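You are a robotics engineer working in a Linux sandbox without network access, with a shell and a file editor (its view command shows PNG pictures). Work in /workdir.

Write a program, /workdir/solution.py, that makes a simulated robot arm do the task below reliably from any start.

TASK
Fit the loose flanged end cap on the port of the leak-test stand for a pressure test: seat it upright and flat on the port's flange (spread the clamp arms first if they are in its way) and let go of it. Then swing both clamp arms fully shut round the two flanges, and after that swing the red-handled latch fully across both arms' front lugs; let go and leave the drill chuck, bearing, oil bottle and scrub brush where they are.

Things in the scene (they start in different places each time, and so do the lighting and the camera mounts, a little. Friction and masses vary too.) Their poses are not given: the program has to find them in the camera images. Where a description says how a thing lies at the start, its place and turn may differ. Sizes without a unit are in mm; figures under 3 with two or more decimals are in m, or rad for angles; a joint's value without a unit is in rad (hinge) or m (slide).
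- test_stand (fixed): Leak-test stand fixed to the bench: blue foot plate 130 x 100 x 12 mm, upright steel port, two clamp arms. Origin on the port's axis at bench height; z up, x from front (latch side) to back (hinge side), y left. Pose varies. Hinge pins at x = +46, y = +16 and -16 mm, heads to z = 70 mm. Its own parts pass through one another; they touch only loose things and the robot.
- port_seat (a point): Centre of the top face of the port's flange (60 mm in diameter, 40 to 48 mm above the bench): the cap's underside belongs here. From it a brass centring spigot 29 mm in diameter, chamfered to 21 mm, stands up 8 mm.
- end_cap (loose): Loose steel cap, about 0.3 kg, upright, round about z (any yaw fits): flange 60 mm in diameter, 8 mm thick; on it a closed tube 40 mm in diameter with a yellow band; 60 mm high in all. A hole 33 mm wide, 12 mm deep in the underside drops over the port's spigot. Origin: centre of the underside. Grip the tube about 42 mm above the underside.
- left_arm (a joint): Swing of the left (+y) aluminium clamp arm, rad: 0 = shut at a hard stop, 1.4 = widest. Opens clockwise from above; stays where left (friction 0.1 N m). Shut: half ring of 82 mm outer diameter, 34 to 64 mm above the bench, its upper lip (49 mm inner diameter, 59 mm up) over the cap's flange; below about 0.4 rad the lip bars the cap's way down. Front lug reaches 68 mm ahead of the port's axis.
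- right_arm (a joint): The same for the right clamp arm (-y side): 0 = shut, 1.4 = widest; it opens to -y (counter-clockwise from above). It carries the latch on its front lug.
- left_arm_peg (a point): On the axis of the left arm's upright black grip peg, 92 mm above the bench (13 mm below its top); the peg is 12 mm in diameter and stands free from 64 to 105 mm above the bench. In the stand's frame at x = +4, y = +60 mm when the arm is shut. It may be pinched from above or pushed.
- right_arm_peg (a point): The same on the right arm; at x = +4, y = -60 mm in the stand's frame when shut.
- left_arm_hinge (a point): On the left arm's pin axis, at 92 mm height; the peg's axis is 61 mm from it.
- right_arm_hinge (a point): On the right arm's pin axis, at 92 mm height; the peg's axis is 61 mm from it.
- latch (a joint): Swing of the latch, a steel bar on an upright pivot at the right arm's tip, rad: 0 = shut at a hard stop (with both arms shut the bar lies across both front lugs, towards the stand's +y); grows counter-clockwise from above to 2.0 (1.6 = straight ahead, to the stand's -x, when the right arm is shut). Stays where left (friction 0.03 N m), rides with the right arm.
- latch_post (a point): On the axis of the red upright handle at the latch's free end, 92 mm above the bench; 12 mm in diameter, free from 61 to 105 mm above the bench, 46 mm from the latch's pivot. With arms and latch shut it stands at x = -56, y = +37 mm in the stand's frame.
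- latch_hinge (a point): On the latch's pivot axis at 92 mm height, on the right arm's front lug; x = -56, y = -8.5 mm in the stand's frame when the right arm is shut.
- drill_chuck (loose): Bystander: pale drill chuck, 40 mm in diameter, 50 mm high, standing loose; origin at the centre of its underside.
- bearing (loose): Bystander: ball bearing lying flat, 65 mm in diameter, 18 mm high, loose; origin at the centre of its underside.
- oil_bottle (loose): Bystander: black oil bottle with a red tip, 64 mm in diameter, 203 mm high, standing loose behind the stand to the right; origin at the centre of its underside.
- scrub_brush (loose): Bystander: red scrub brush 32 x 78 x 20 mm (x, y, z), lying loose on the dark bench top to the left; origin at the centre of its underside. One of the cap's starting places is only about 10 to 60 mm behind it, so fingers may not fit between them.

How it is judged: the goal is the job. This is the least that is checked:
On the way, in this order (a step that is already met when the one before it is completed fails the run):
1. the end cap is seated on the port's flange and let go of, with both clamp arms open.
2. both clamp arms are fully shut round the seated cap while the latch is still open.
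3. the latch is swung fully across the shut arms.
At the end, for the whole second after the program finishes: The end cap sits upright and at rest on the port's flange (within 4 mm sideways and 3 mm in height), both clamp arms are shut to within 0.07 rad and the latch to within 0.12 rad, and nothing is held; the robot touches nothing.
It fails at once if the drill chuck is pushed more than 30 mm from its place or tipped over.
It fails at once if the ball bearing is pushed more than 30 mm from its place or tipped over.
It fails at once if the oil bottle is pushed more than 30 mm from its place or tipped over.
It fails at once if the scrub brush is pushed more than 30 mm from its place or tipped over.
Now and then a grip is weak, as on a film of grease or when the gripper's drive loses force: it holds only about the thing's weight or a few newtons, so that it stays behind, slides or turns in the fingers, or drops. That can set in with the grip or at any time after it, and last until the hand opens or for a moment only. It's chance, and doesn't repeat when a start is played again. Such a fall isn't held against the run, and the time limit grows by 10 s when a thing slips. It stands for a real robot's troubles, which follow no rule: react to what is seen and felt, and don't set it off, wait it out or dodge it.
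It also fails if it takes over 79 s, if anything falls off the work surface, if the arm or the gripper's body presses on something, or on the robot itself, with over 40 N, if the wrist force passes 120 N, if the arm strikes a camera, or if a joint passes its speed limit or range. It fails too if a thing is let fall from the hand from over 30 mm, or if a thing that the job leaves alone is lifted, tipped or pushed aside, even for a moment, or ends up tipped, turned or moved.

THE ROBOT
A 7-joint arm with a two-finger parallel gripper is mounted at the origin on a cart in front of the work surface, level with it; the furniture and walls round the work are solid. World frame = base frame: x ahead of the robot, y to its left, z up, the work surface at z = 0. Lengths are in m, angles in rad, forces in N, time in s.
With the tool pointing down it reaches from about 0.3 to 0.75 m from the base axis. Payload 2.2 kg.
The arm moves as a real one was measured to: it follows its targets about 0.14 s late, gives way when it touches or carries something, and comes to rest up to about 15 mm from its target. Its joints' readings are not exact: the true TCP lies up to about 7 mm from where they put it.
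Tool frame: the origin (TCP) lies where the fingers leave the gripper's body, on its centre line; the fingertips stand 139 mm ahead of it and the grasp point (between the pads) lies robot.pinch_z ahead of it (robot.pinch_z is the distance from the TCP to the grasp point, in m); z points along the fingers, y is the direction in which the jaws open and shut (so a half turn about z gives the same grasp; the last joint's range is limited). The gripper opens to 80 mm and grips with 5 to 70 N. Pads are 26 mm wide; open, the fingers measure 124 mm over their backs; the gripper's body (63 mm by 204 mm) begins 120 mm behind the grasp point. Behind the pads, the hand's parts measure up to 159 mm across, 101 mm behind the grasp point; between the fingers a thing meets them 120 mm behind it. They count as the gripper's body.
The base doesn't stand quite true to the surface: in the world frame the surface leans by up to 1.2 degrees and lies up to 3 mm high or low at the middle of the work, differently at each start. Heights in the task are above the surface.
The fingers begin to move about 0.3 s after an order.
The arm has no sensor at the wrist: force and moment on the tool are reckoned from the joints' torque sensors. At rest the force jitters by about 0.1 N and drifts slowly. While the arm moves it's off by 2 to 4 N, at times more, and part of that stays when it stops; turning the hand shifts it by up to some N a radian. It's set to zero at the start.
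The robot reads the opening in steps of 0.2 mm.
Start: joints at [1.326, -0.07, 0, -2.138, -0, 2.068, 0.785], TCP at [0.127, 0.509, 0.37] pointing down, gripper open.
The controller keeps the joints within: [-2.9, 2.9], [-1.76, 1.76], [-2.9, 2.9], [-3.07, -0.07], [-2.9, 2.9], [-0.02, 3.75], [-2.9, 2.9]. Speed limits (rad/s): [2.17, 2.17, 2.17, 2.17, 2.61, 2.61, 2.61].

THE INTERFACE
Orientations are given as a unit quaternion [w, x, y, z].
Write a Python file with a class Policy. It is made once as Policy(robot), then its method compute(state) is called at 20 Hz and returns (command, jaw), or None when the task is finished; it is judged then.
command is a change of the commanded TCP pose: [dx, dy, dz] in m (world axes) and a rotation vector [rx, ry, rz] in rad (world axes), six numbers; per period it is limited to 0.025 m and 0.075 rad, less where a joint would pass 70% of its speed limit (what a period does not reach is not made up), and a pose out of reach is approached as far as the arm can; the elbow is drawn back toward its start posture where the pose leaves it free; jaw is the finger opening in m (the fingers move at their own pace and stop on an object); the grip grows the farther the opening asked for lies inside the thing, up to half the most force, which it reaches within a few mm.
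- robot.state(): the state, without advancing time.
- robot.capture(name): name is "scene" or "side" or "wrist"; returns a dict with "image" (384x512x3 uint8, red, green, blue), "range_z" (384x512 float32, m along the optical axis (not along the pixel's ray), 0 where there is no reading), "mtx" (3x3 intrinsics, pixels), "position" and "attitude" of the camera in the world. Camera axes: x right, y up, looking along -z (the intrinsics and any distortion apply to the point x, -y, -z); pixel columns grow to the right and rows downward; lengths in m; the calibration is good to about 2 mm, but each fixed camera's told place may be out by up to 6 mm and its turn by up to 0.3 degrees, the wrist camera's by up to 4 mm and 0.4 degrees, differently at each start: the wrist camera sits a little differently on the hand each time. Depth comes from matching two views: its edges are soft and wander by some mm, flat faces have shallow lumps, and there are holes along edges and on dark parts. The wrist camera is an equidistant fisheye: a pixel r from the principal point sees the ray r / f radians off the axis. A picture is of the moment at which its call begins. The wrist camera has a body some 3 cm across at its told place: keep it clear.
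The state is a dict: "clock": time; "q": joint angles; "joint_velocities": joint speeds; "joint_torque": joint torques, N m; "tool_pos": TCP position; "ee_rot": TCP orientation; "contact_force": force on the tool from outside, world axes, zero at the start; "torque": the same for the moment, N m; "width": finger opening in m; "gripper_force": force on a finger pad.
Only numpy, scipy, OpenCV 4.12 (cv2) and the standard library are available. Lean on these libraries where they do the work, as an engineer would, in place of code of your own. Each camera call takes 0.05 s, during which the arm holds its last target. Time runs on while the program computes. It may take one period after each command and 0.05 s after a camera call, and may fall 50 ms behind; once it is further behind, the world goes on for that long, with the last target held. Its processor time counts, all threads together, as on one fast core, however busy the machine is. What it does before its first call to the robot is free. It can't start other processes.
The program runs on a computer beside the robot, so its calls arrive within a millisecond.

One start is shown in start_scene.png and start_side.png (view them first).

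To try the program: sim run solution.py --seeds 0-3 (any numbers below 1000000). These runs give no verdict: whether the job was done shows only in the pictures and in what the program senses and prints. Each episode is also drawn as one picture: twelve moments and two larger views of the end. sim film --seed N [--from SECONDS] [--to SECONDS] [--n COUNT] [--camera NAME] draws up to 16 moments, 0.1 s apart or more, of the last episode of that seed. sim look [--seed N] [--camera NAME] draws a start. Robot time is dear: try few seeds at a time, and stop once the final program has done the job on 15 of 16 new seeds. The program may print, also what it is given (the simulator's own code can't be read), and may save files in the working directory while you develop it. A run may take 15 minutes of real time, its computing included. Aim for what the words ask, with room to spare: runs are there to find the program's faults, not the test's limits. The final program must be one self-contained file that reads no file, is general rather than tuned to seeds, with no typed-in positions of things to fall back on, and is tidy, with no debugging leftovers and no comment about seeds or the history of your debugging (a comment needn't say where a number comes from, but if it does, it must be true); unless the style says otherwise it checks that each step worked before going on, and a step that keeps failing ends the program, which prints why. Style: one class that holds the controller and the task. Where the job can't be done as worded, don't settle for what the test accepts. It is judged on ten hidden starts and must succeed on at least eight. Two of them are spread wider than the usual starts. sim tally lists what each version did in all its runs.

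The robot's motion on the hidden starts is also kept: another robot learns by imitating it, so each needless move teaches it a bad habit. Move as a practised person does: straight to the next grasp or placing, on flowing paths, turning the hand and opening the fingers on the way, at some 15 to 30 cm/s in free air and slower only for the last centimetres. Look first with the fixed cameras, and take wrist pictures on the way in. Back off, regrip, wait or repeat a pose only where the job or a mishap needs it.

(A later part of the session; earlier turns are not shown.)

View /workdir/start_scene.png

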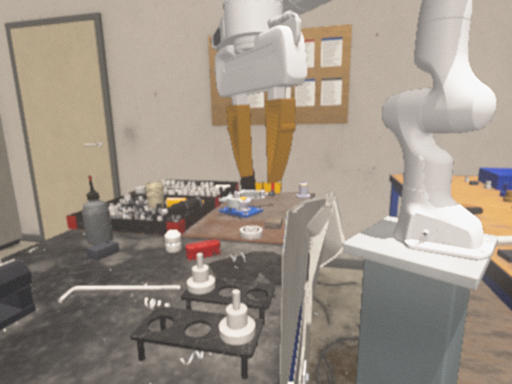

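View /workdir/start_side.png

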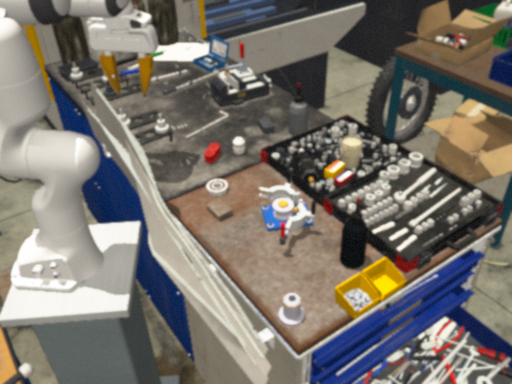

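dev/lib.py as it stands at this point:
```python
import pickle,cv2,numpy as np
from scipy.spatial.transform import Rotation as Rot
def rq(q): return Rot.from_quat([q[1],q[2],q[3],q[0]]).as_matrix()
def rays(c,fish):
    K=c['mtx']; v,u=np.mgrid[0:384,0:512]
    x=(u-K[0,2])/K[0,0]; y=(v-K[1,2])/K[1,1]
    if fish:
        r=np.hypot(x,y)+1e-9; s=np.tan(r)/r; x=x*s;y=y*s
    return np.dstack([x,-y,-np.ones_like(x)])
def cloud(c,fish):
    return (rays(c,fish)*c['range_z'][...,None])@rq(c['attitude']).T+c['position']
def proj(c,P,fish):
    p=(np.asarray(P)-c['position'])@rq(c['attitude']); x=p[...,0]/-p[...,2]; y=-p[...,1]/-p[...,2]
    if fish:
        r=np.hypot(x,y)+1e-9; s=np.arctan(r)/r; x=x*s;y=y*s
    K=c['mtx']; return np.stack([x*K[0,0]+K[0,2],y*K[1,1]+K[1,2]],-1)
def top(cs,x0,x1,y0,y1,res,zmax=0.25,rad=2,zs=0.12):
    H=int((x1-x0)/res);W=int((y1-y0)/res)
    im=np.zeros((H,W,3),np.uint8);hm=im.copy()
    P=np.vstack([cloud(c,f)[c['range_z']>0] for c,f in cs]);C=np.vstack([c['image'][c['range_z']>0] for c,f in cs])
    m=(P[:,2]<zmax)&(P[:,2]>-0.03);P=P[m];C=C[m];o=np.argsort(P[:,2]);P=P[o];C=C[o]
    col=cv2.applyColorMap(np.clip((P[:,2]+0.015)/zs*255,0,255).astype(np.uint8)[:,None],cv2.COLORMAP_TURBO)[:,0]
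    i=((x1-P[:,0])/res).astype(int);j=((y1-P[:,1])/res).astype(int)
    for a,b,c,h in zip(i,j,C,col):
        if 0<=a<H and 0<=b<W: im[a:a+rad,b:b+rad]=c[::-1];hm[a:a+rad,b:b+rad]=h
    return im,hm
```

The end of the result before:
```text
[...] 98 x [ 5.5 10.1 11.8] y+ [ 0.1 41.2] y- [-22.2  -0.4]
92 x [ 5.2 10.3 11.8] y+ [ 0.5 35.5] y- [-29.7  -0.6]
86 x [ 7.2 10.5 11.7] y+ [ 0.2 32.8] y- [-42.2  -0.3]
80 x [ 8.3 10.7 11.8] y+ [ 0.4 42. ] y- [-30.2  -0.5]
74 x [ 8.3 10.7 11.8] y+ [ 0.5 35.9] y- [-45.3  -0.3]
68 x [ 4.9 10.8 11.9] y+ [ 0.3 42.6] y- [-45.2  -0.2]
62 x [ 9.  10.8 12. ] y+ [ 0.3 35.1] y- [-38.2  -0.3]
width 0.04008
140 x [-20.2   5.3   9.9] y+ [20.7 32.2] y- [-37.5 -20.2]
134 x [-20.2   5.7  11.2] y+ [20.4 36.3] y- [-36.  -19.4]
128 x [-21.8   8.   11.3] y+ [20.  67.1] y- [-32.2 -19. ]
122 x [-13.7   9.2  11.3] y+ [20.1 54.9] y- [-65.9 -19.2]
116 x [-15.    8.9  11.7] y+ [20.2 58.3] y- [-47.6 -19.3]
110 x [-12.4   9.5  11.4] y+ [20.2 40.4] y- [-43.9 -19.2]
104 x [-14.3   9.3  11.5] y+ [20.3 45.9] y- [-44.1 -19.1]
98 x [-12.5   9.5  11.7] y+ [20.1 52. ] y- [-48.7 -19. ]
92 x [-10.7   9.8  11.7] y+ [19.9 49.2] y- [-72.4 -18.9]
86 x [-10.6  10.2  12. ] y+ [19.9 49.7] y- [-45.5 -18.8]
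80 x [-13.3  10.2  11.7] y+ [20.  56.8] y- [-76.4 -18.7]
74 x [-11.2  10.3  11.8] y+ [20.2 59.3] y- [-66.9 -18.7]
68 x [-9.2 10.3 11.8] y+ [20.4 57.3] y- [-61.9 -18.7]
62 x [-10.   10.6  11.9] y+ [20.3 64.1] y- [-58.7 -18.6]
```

```bash
cd /workdir; cat > dev/t.py <<'E'
import sys,glob;sys.path.insert(0,'dev')
from lib import *
np.set_printoptions(precision=4,suppress=True,linewidth=200)
def plane(P,o,r=0.2):
    Q=P.reshape(-1,3);Q=Q[(np.hypot(*(Q[:,:2]-o).T)<r)&(abs(Q[:,2])<0.02)]
    A=np.c_[Q[:,:2]-o,np.ones(len(Q))];m=np.ones(len(Q),bool)
    for t in(0.008,0.004,0.002,0.002):
        k=np.linalg.lstsq(A[m],Q[m,2],rcond=None)[0];m=abs(A@k-Q[:,2])<t
    return k
out=[]
for f,i in (('3802',3),('4134',3)):
    d=pickle.load(open('data/ex_%s.pkl'%f,'rb'));c=d['pics'][i]
    P=cloud(c,1);h=cv2.cvtColor(c['image'],cv2.COLOR_RGB2HSV)
    m=(h[...,0]>12)&(h[...,0]<32)&(h[...,1]>100)&(abs(P[...,2]-0.055)<0.015)&(np.hypot(P[...,0]-.52,P[...,1]-.1)<.12)&(c['range_z']>0)
    o=np.median(P[m],0); m&=np.hypot(*(P[...,:2]-o[:2]).transpose(2,0,1))<0.02;o=P[m].mean(0)
    k=plane(P,o[:2]);n=np.r_[-k[:2],1];n/=np.linalg.norm(n);O=o-n*0.0552
    b=(h[...,0]>98)&(h[...,0]<118)&(h[...,1]>100)&(abs((P-O)@n-0.012)<0.003)&(np.linalg.norm(P-O,axis=2)<0.12)
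    r=cv2.minAreaRect((P[b][:,:2]*1000).astype(np.float32));print(r,O)
    a=np.radians(r[2])+(np.pi/2 if r[1][0]<r[1][1] else 0);a=(a+np.pi/2)%np.pi-np.pi/2
    x=np.array([np.cos(a),np.sin(a),0]);x-=n*(x@n);R=np.c_[x,np.cross(n,x),n];print(a)
    S=5;g=np.mgrid[100:-100:-1/S,130:-170:-1/S]/1000
    Q=(P-O)@R
    for z in (0.064,):
        uv=proj(c,np.dstack([g[0],g[1],np.full_like(g[0],z)])@R.T+O,1).astype(np.float32)
        im=cv2.remap(c['image'][:,:,::-1],uv[...,0],uv[...,1],cv2.INTER_CUBIC)
        for t in range(-160,131,10):
            cv2.line(im,((130-t)*S,0),((130-t)*S,1000),(0,255,0) if t%50 else (0,0,255),1);cv2.line(im,(0,(100-t)*S),(1500,(100-t)*S),(0,255,0) if t%50 else (0,0,255),1)
        out.append(im)
    im=np.zeros_like(im);q=Q[(c['range_z']>0)&(Q[...,2]<.12)];q=q[np.argsort(q[:,2])]
    col=cv2.applyColorMap(np.clip((q[:,2]-0.03)/0.05*255,0,255).astype(np.uint8)[:,None],cv2.COLORMAP_TURBO)[:,0]
    for p,cc in zip(q,col): cv2.circle(im,(int((130-p[1]*1000)*S),int((100-p[0]*1000)*S)),2,cc.tolist(),-1)
    out.append(im)
cv2.imwrite('/tmp/v.png',np.vstack([out[0],out[2]]));cv2.imwrite('/tmp/v2.png',np.vstack([out[1],out[3]]))
E
python3 dev/t.py
```

View /tmp/v.png

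View /tmp/v2.png

```text
((554.6026000976562, 27.384735107421875), (99.7875747680664, 129.3188934326172), 70.51583099365234) [0.5458 0.0314 0.0031]
-0.3400629011757985
((563.1419067382812, 79.69691467285156), (128.0746307373047, 98.33181762695312), 17.879396438598633) [0.5541 0.0767 0.0019]
0.31205433612289424
```

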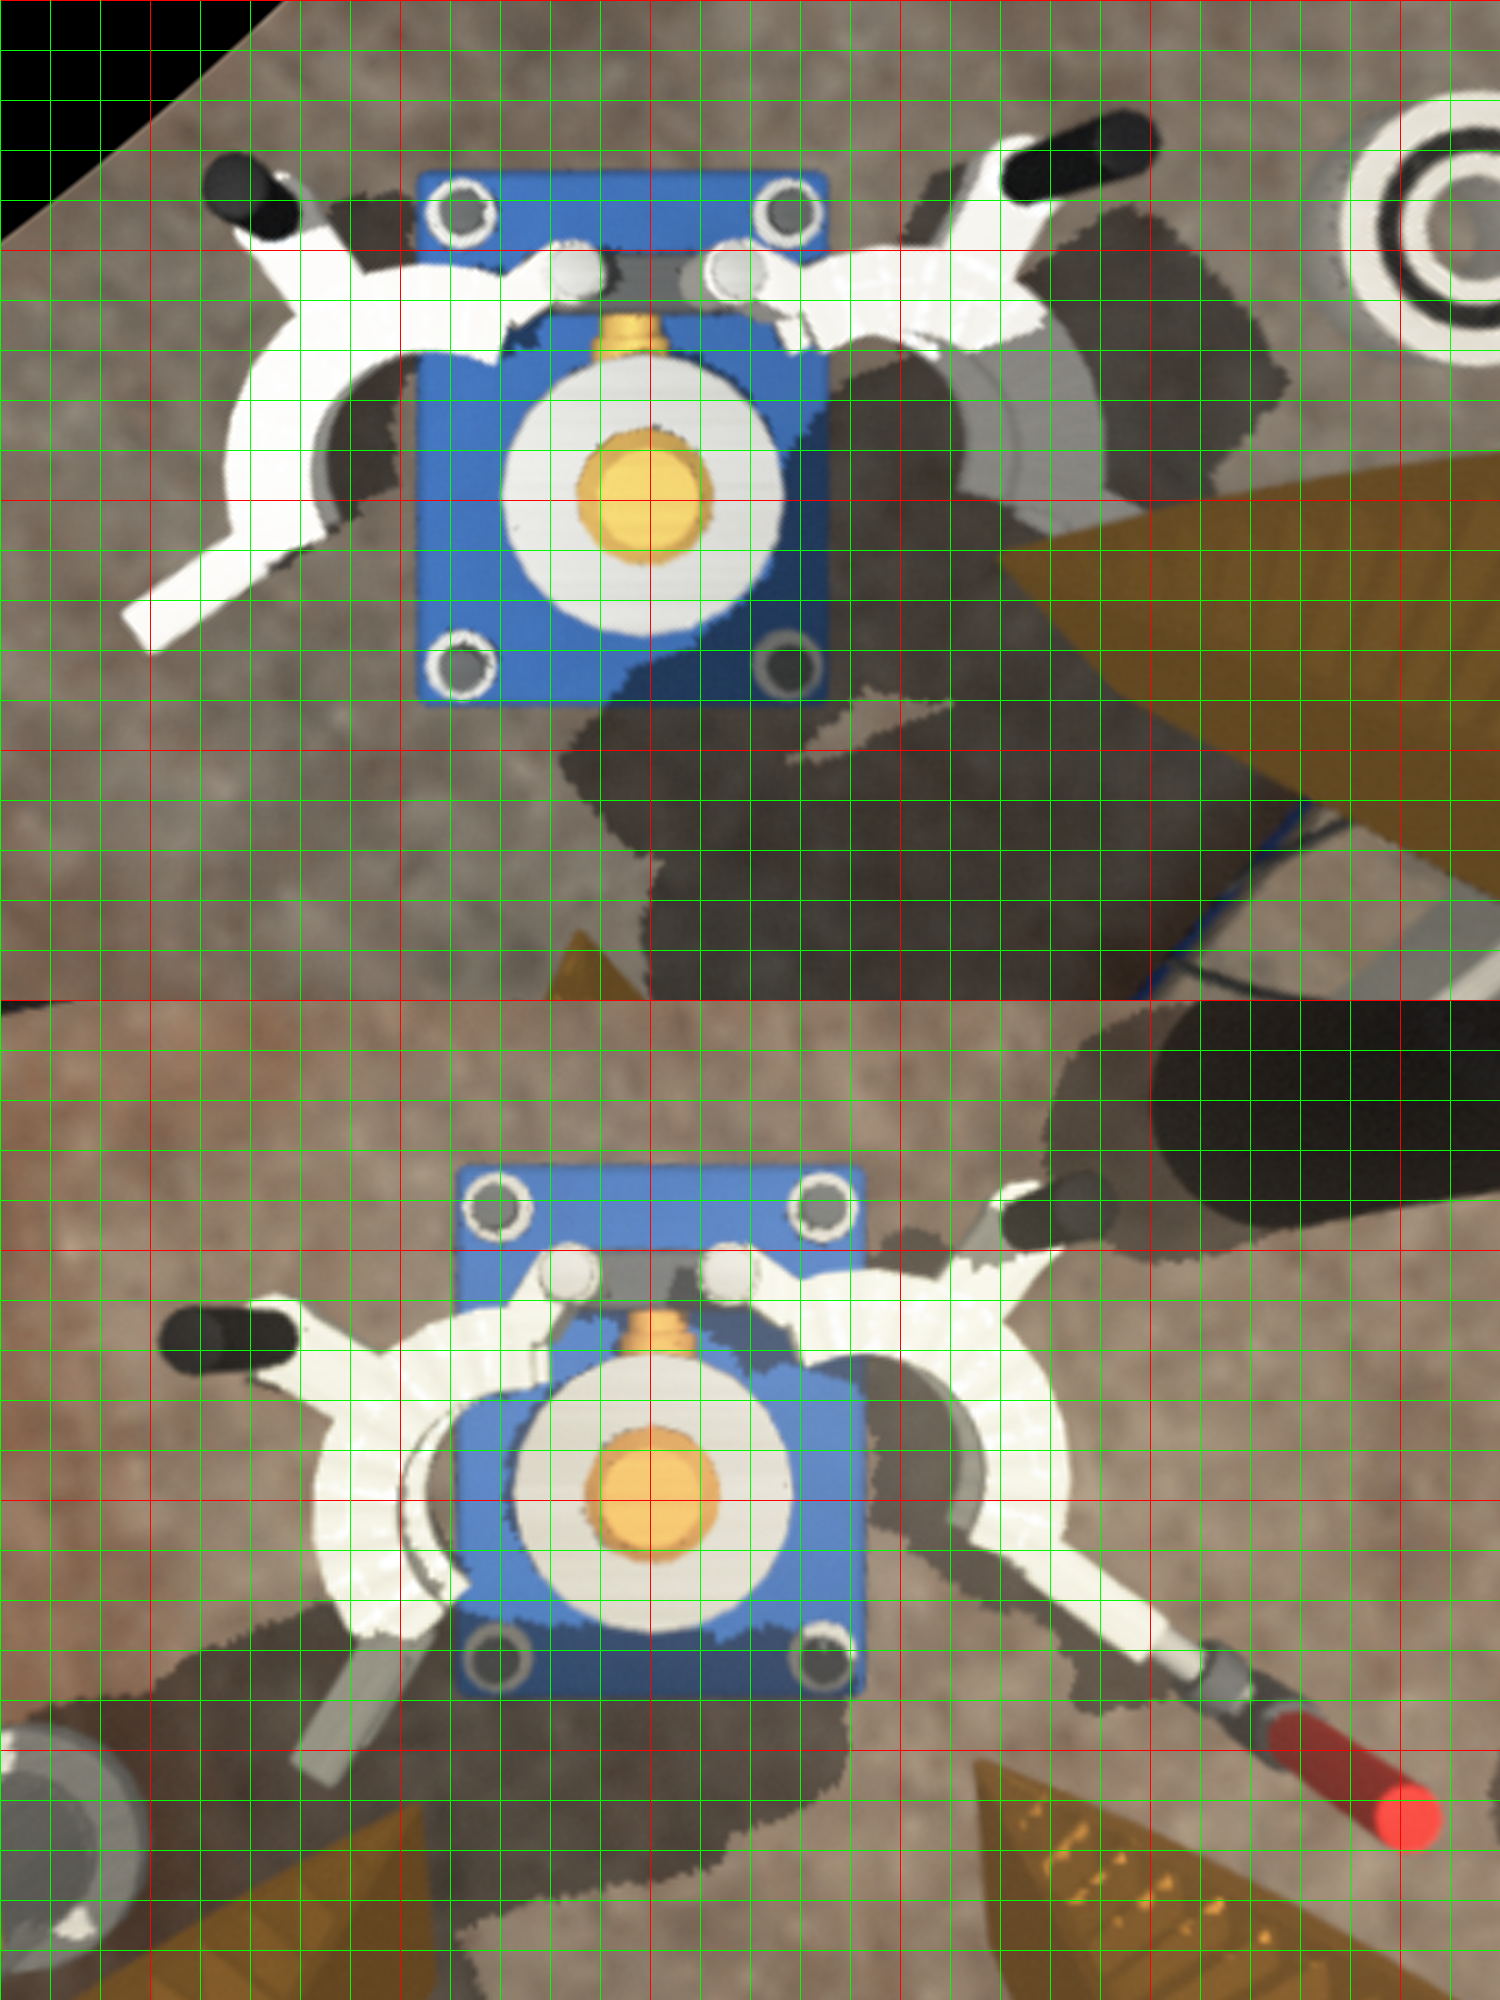

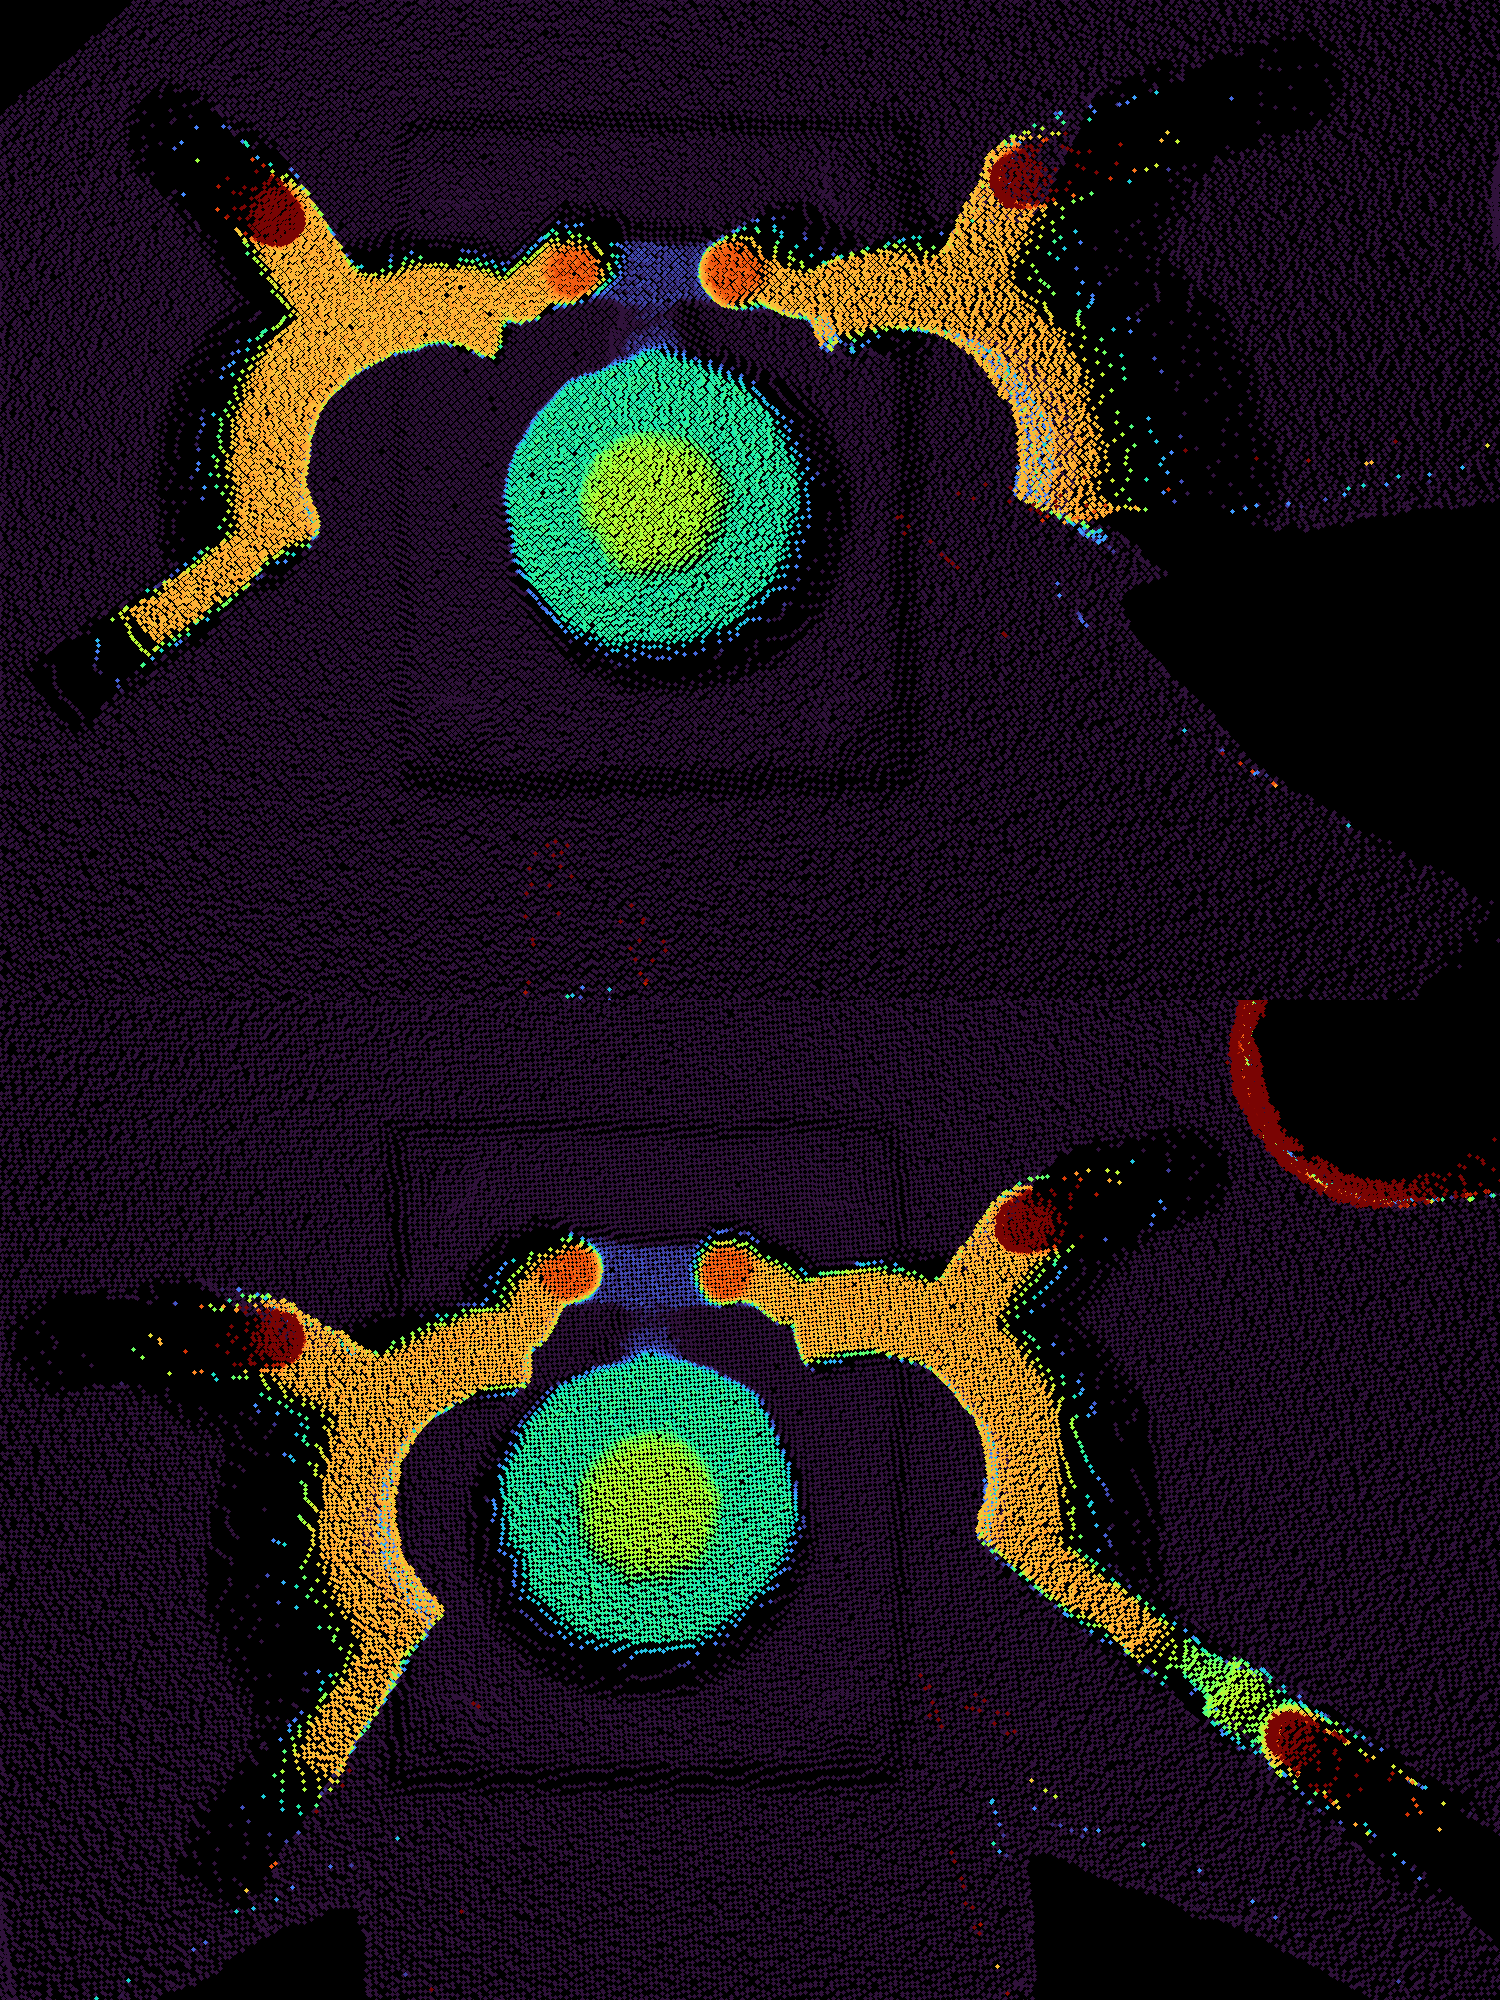

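```bash
cd /workdir; cat > dev/explore2.py <<'E'
import numpy as np, pickle, os, cv2
from scipy.spatial.transform import Rotation as Rot
def rq(q): return Rot.from_quat([q[1],q[2],q[3],q[0]]).as_matrix()
def down(y): return np.array([[np.cos(y),np.sin(y),0],[np.sin(y),-np.cos(y),0],[0,0,-1]])
class Policy:
    def __init__(s, robot):
        s.r=robot; s.g=s.run(); s.log=[]; s.pics=[]; s.jaw=0.08; s.strokes=[]; s.t=0; s.last=None; s.bias=np.zeros(6)
    def ref(s,t):
        p=s.p0.copy()
        for t0,T,d in s.strokes:
            u=np.clip((t-t0)/T,0,1); p+=d*(1-np.cos(np.pi*u))/2
        return p
    def compute(s, st):
        s.st=st; s.t=st['clock']
        if s.last is None:
            R=rq(st['ee_rot']); s.p0=np.r_[st['tool_pos'],np.arctan2(R[1,0],R[0,0])]; s.last=s.p0.copy(); s.goal=s.p0.copy()
        if next(s.g,'end')=='end': return None
        st=s.r.state(); t=st['clock']
        r=s.ref(t); e=s.ref(t-0.18)
        err=np.r_[e[:3]-st['tool_pos'],Rot.from_matrix(down(e[3])@rq(st['ee_rot']).T).as_rotvec()]
        c=np.r_[r[:3]-s.last[:3],0,0,r[3]-s.last[3]]
        k=np.clip(err,-np.r_[[.004]*3,[.015]*3],np.r_[[.004]*3,[.015]*3])*0.15
        f=min(1,0.023/(np.linalg.norm(c[:3])+1e-9),0.072/(abs(c[5])+1e-9))
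        s.last=s.last+(r-s.last)*f; s.bias+=k
        s.log.append((st,r,err,s.bias.copy(),s.last.copy()))
        return c*f+k,s.jaw
    def go(s,p,T):
        p=np.array(p); s.strokes.append((s.t,T,p-s.goal)); s.goal=p
    def wait(s,T):
        t=s.t+T
        while s.t<t-1e-3: yield
    def pic(s):
        st=s.r.state(); c=s.r.capture('wrist'); c['state']=st; s.pics.append(c)
    def run(s):
        d={n:s.r.capture(n) for n in ('scene','side','wrist')}; d['state']=s.st
        c=d['side'];K=c['mtx']; v,u=np.mgrid[0:384,0:512]
        P=(np.dstack([(u-K[0,2])/K[0,0],-(v-K[1,2])/K[1,1],-np.ones_like(u)])*c['range_z'][...,None])@rq(c['attitude']).T+c['position']
        h=cv2.cvtColor(c['image'],cv2.COLOR_RGB2HSV)
        m=(h[...,0]>98)&(h[...,0]<118)&(h[...,1]>100)&(h[...,2]>90)&(abs(P[...,2]-0.01)<0.03)&(np.hypot(P[...,0]-.55,P[...,1]-.1)<.2)
        o=np.median(P[m],0); print(o,m.sum())
        yield
        x,y=o[:2]
        s.go([x,y+0.07,0.31,-1.1],3.0)
        for i in range(5):
            yield from s.wait(0.55); s.pic()
        s.go([x,y+0.07,0.27,-1.1],0.8)
        yield from s.wait(1.5); s.pic()
        d['pics']=s.pics; d['log']=s.log
        pickle.dump(d,open('/workdir/data/e2_%d.pkl'%int(c['position'][0]*1e5),'wb')); print(int(c['position'][0]*1e5))
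E
sim run dev/explore2.py --seeds 4-15 | grep -v drawn
cat > dev/t.py <<'E'
import sys,glob;sys.path.insert(0,'dev')
from lib import *
np.set_printoptions(precision=3,suppress=True,linewidth=200)
fs=sorted(glob.glob('data/e2_*'));ims=[]
for f in fs:
    d=pickle.load(open(f,'rb'));ims.append(d['pics'][4]['image'][:,:,::-1])
cv2.imwrite('/tmp/v.png',np.vstack([np.hstack(ims[i*3:i*3+3]) for i in range(4)]))
ims=[c['image'][:,:,::-1] for c in d['pics']]
cv2.imwrite('/tmp/v2.png',np.vstack([np.hstack(ims[i*3:i*3+3]) for i in range(2)]))
for st,r,e,b,l in d['log'][::2]: print('%.2f'%st['clock'],r,(e*1000).round(1),(b*1000).round(1),st['contact_force'].round(1))
print(st['q'])
E
python3 dev/t.py
```

View /tmp/v.png

View /tmp/v2.png

```text
seed 4: ran (5.8 s)
  peaks (forces smoothed over 0.04 s; joint_speed as a share of its limit): {'wrist_N': 1.7, 'joint_speed': 0.3}
  printed:
    [0.56952201 0.05691084 0.01530209] 264
    39786
seed 5: ran (5.8 s)
  peaks (forces smoothed over 0.04 s; joint_speed as a share of its limit): {'wrist_N': 1.58, 'joint_speed': 0.32}
  printed:
    [0.47013198 0.03043072 0.01343344] 271
    40880
seed 6: ran (5.8 s)
  peaks (forces smoothed over 0.04 s; joint_speed as a share of its limit): {'wrist_N': 1.51, 'joint_speed': 0.33}
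  printed:
    [0.49320864 0.08681664 0.01589276] 200
    39647
seed 7: ran (5.8 s)
  peaks (forces smoothed over 0.04 s; joint_speed as a share of its limit): {'wrist_N': 1.54, 'joint_speed': 0.32}
  printed:
    [0.48319005 0.05584771 0.01321504] 230
    37307
seed 8: ran (5.8 s)
  peaks (forces smoothed over 0.04 s; joint_speed as a share of its limit): {'wrist_N': 1.34, 'joint_speed': 0.35}
  printed:
    [0.42876104 0.10695051 0.01792154] 149
    41507
seed 9: ran (5.8 s)
  peaks (forces smoothed over 0.04 s; joint_speed as a share of its limit): {'wrist_N': 1.53, 'joint_speed': 0.32}
  printed:
    [0.44868379 0.03397906 0.01111902] 303
    41144
seed 10: ran (5.8 s)
  peaks (forces smoothed over 0.04 s; joint_speed as a share of its limit): {'wrist_N': 1.74, 'joint_speed': 0.29}
  printed:
    [0.59169396 0.04491145 0.01622232] 241
    40722
seed 11: ran (5.8 s)
  peaks (forces smoothed over 0.04 s; joint_speed as a share of its limit): {'wrist_N': 1.64, 'joint_speed': 0.31}
  printed:
    [0.52087599 0.05089748 0.01366333] 207
    37785
seed 12: ran (5.8 s)
  peaks (forces smoothed over 0.04 s; joint_speed as a share of its limit): {'wrist_N': 1.52, 'joint_speed': 0.32}
  printed:
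    [0.54508291 0.11962197 0.01090005] 222
    39019
seed 13: ran (5.8 s)
  peaks (forces smoothed over 0.04 s; joint_speed as a share of its limit): {'wrist_N': 1.74, 'joint_speed': 0.29}
  printed:
    [0.52685171 0.00916906 0.01397536] 260
    41791
seed 14: ran (5.8 s)
  peaks (forces smoothed over 0.04 s; joint_speed as a share of its limit): {'wrist_N': 1.79, 'joint_speed': 0.31}
  printed:
    [ 0.49971393 -0.04295311  0.0082158 ] 386
    40404
seed 15: ran (5.8 s)
  peaks (forces smoothed over 0.04 s; joint_speed as a share of its limit): {'wrist_N': 1.69, 'joint_speed': 0.3}
  printed:
    [0.57292775 0.05972869 0.00652681] 270
    40907
12 run
0.15 [0.128 0.509 0.37  1.325] [ 0.  -0.  -0.   0.  -0.1 -0. ] [ 0. -0. -0.  0. -0. -0.] [ 0.1  0.1 -0. ]
0.25 [0.128 0.509 0.37  1.323] [-0.   0.   0.   0.1 -0.1  0. ] [-0.  0.  0.  0. -0.  0.] [-0.1  0.1  0.1]
0.35 [0.13  0.507 0.37  1.31 ] [-0.   0.   0.   0.  -0.1  0.1] [-0.   0.   0.   0.  -0.1  0. ] [-0.1  0.3  0.1]
0.45 [0.135 0.502 0.369 1.283] [-0.3 -0.4 -0.   0.1 -0.2 -1.7] [-0.1 -0.  -0.   0.1 -0.1 -0.2] [-0.5  0.6  0.7]
0.55 [0.141 0.495 0.368 1.244] [-0.1 -2.1  0.3  1.6 -1.  -8.9] [-0.1 -0.5  0.   0.4 -0.4 -2.4] [0.6 2.2 1.6]
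0.65 [0.15  0.486 0.367 1.193] [ -0.   -4.6   1.8   5.9  -2.8 -12.4] [-0.1 -1.6  0.4  1.8 -1.  -5.9] [0.8 0.8 1.4]
0.80 [0.166 0.468 0.365 1.093] [ -0.8  -8.3   4.7  14.1  -6.6 -13. ] [-0.3 -2.8  1.5  5.2 -2.6 -9.8] [0.7 3.7 0.3]
0.90 [0.179 0.454 0.363 1.013] [ -0.6 -10.6   5.1  15.1  -8.6 -19.3] [ -0.5  -4.    2.7   9.7  -5.1 -14.3] [0.6 2.5 0.5]
1.00 [0.194 0.438 0.36  0.924] [ -1.6 -10.9   4.5  12.9 -10.6 -11.5] [ -0.8  -5.2   3.9  13.8  -8.1 -18.3] [-0.1  3.1  0.8]
1.10 [0.21  0.421 0.358 0.825] [ -3.1  -9.5   2.9   8.7 -11.6  -5.6] [ -1.7  -6.4   4.9  16.8 -11.6 -20.3] [0.4 4.5 0.2]
1.20 [0.228 0.402 0.355 0.719] [-4.1 -7.5  0.9  5.1 -9.2 -2.1] [ -2.8  -7.6   5.3  18.5 -14.6 -21.2] [3.2 4.1 0.7]
1.35 [0.256 0.371 0.351 0.547] [-3.5 -4.4 -1.3  2.1 -3.6 -2.4] [ -3.9  -8.8   5.1  19.4 -16.2 -21.7] [2.5 4.4 0.1]
1.45 [0.276 0.35  0.348 0.426] [  1.   -5.7  -2.5   0.3  -2.1 -27.7] [ -4.  -10.    4.4  19.6 -17.  -26.2] [0.7 4.4 1.3]
1.55 [0.296 0.328 0.345 0.302] [  4.2  -6.4  -2.6   1.7   1.5 -29.1] [ -3.  -11.2   3.6  20.  -16.8 -30.7] [1.5 5.9 1.7]
1.65 [0.317 0.306 0.342 0.176] [  2.4  -3.3  -1.6   4.    4.4 -15.2] [ -2.  -12.3   3.1  21.  -15.7 -35.2] [1.9 4.3 2.1]
1.75 [0.338 0.283 0.339 0.049] [-1.6  1.9 -0.3  4.6  4.3 -1.9] [ -2.2 -12.1   2.9  22.4 -14.3 -36.7] [3.8 2.8 0.1]
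1.90 [ 0.369  0.25   0.334 -0.14 ] [-3.8  7.3  0.5  2.9  2.6  5.5] [ -3.3 -10.9   3.   23.5 -13.4 -35.5] [ 3.6  3.2 -0.8]
2.00 [ 0.389  0.228  0.331 -0.262] [  1.7   4.6  -0.8   0.2   1.7 -22.2] [ -3.3  -9.7   2.9  23.8 -12.8 -39. ] [2.8 5.7 0.9]
2.10 [ 0.409  0.207  0.328 -0.381] [  8.2   1.   -3.4  -3.    4.9 -28.2] [ -2.1  -9.2   2.1  23.2 -11.6 -43.5] [2.9 6.4 0.9]
2.20 [ 0.427  0.187  0.325 -0.494] [ 11.3   2.1  -4.9  -8.   10.  -14.6] [ -0.9  -8.8   0.9  21.2  -9.  -48. ] [4.9 4.8 2. ]
2.30 [ 0.445  0.168  0.322 -0.6  ] [ 11.9   7.1  -4.1 -10.3  12.    2.6] [  0.3  -7.6  -0.3  18.1  -5.5 -48.4] [5.5 3.4 1.2]
2.45 [ 0.468  0.142  0.319 -0.745] [11.4 11.6 -2.2 -2.5 11.4 11.3] [  1.5  -6.4  -1.1  16.4  -1.9 -45.5] [8.1 3.5 0.9]
2.55 [ 0.482  0.127  0.317 -0.83 ] [12.7  8.8 -1.1  7.   9.5 -5.8] [  2.7  -5.2  -1.5  17.8   1.  -46.3] [7.5 6.3 1.8]
2.65 [ 0.495  0.114  0.315 -0.904] [12.   6.6 -0.5 15.4  8.1  0.2] [  3.9  -4.   -1.7  21.8   3.6 -46.8] [6.  3.6 2.5]
2.75 [ 0.505  0.103  0.313 -0.968] [ 9.6  5.9  0.1 17.1  4.8  5.7] [  5.1  -2.8  -1.8  26.3   5.3 -45.5] [7.6 3.8 0.3]
2.85 [ 0.514  0.093  0.312 -1.019] [ 7.   5.3  0.9 15.2  1.7  8.2] [  6.3  -1.6  -1.6  30.8   6.  -43.1] [8.8 4.7 0.7]
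3.00 [ 0.522  0.084  0.31  -1.074] [ 3.5  3.7  2.  10.9 -0.6  7.8] [  7.4  -0.4  -1.1  34.5   6.1 -40.7] [7.8 3.2 1.4]
3.10 [ 0.526  0.08   0.307 -1.093] [ 2.1  1.9  2.6  9.3 -0.9  3.6] [  8.2   0.3  -0.4  37.5   5.8 -39.6] [8.1 4.6 1.8]
3.20 [ 0.527  0.079  0.301 -1.1  ] [ 0.6  1.1  2.6  7.2 -1.4  6.2] [  8.5   0.6   0.5  39.8   5.4 -37.9] [ 6.9  3.  -0.5]
3.30 [ 0.527  0.079  0.294 -1.1  ] [-0.7  1.3  1.2  5.7 -4.4  7.7] [  8.3   1.    0.9  41.6   4.4 -35.7] [8.4 2.5 1.9]
3.40 [ 0.527  0.079  0.286 -1.1  ] [-1.9  1.6 -0.4  4.3 -6.  10.8] [  7.9   1.5   0.9  43.    2.6 -32.8] [9.7 1.8 2.2]
3.50 [ 0.527  0.079  0.279 -1.1  ] [-3.6  0.8 -2.4  3.9 -5.8 13.2] [  6.9   1.8   0.4  44.2   0.8 -29. ] [7.3 1.4 2.6]
3.60 [ 0.527  0.079  0.273 -1.1  ] [-5.3 -0.8 -3.7  4.3 -4.6 13.5] [  5.7   1.7  -0.7  45.4  -0.6 -24.9] [10.2  0.5  2.3]
3.70 [ 0.527  0.079  0.27  -1.1  ] [-6.  -2.  -3.1  5.1 -3.7 13.4] [  4.5   1.1  -1.7  46.9  -1.8 -20.9] [9.2 1.6 1.6]
3.80 [ 0.527  0.079  0.27  -1.1  ] [-5.7 -2.4 -1.   6.1 -4.1 13.6] [  3.3   0.4  -2.1  48.6  -3.  -16.9] [9.6 1.8 1.2]
3.90 [ 0.527  0.079  0.27  -1.1  ] [-4.9 -2.1  1.4  6.6 -4.9 14.1] [  2.1  -0.3  -1.9  50.6  -4.4 -12.7] [7.8 3.1 0.4]
4.00 [ 0.527  0.079  0.27  -1.1  ] [-4.1 -1.5  3.1  6.  -5.  15.1] [ 0.9 -0.7 -1.  52.5 -5.9 -8.2] [8.7 2.5 1.8]
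4.10 [ 0.527  0.079  0.27  -1.1  ] [-4.  -0.9  3.6  5.2 -4.4 15.1] [-0.3 -1.1  0.  54.1 -7.3 -3.7] [8.3 2.8 1.4]
4.20 [ 0.527  0.079  0.27  -1.1  ] [-4.2 -0.5  3.7  4.4 -3.9 12.5] [-1.5 -1.2  1.1 55.5 -8.5  0.2] [7.7 3.2 1.5]
4.30 [ 0.527  0.079  0.27  -1.1  ] [-4.3 -0.3  3.7  3.6 -3.6  9.1] [-2.7 -1.3  2.2 56.6 -9.6  3.2] [8.5 2.8 2.1]
4.40 [ 0.527  0.079  0.27  -1.1  ] [-4.3 -0.3  3.9  2.9 -3.7  5.8] [ -3.9  -1.4   3.4  57.5 -10.7   5.2] [9.  2.8 2.1]
[ 0.363  0.097 -0.216 -2.223  0.025  2.313  2.022]
```

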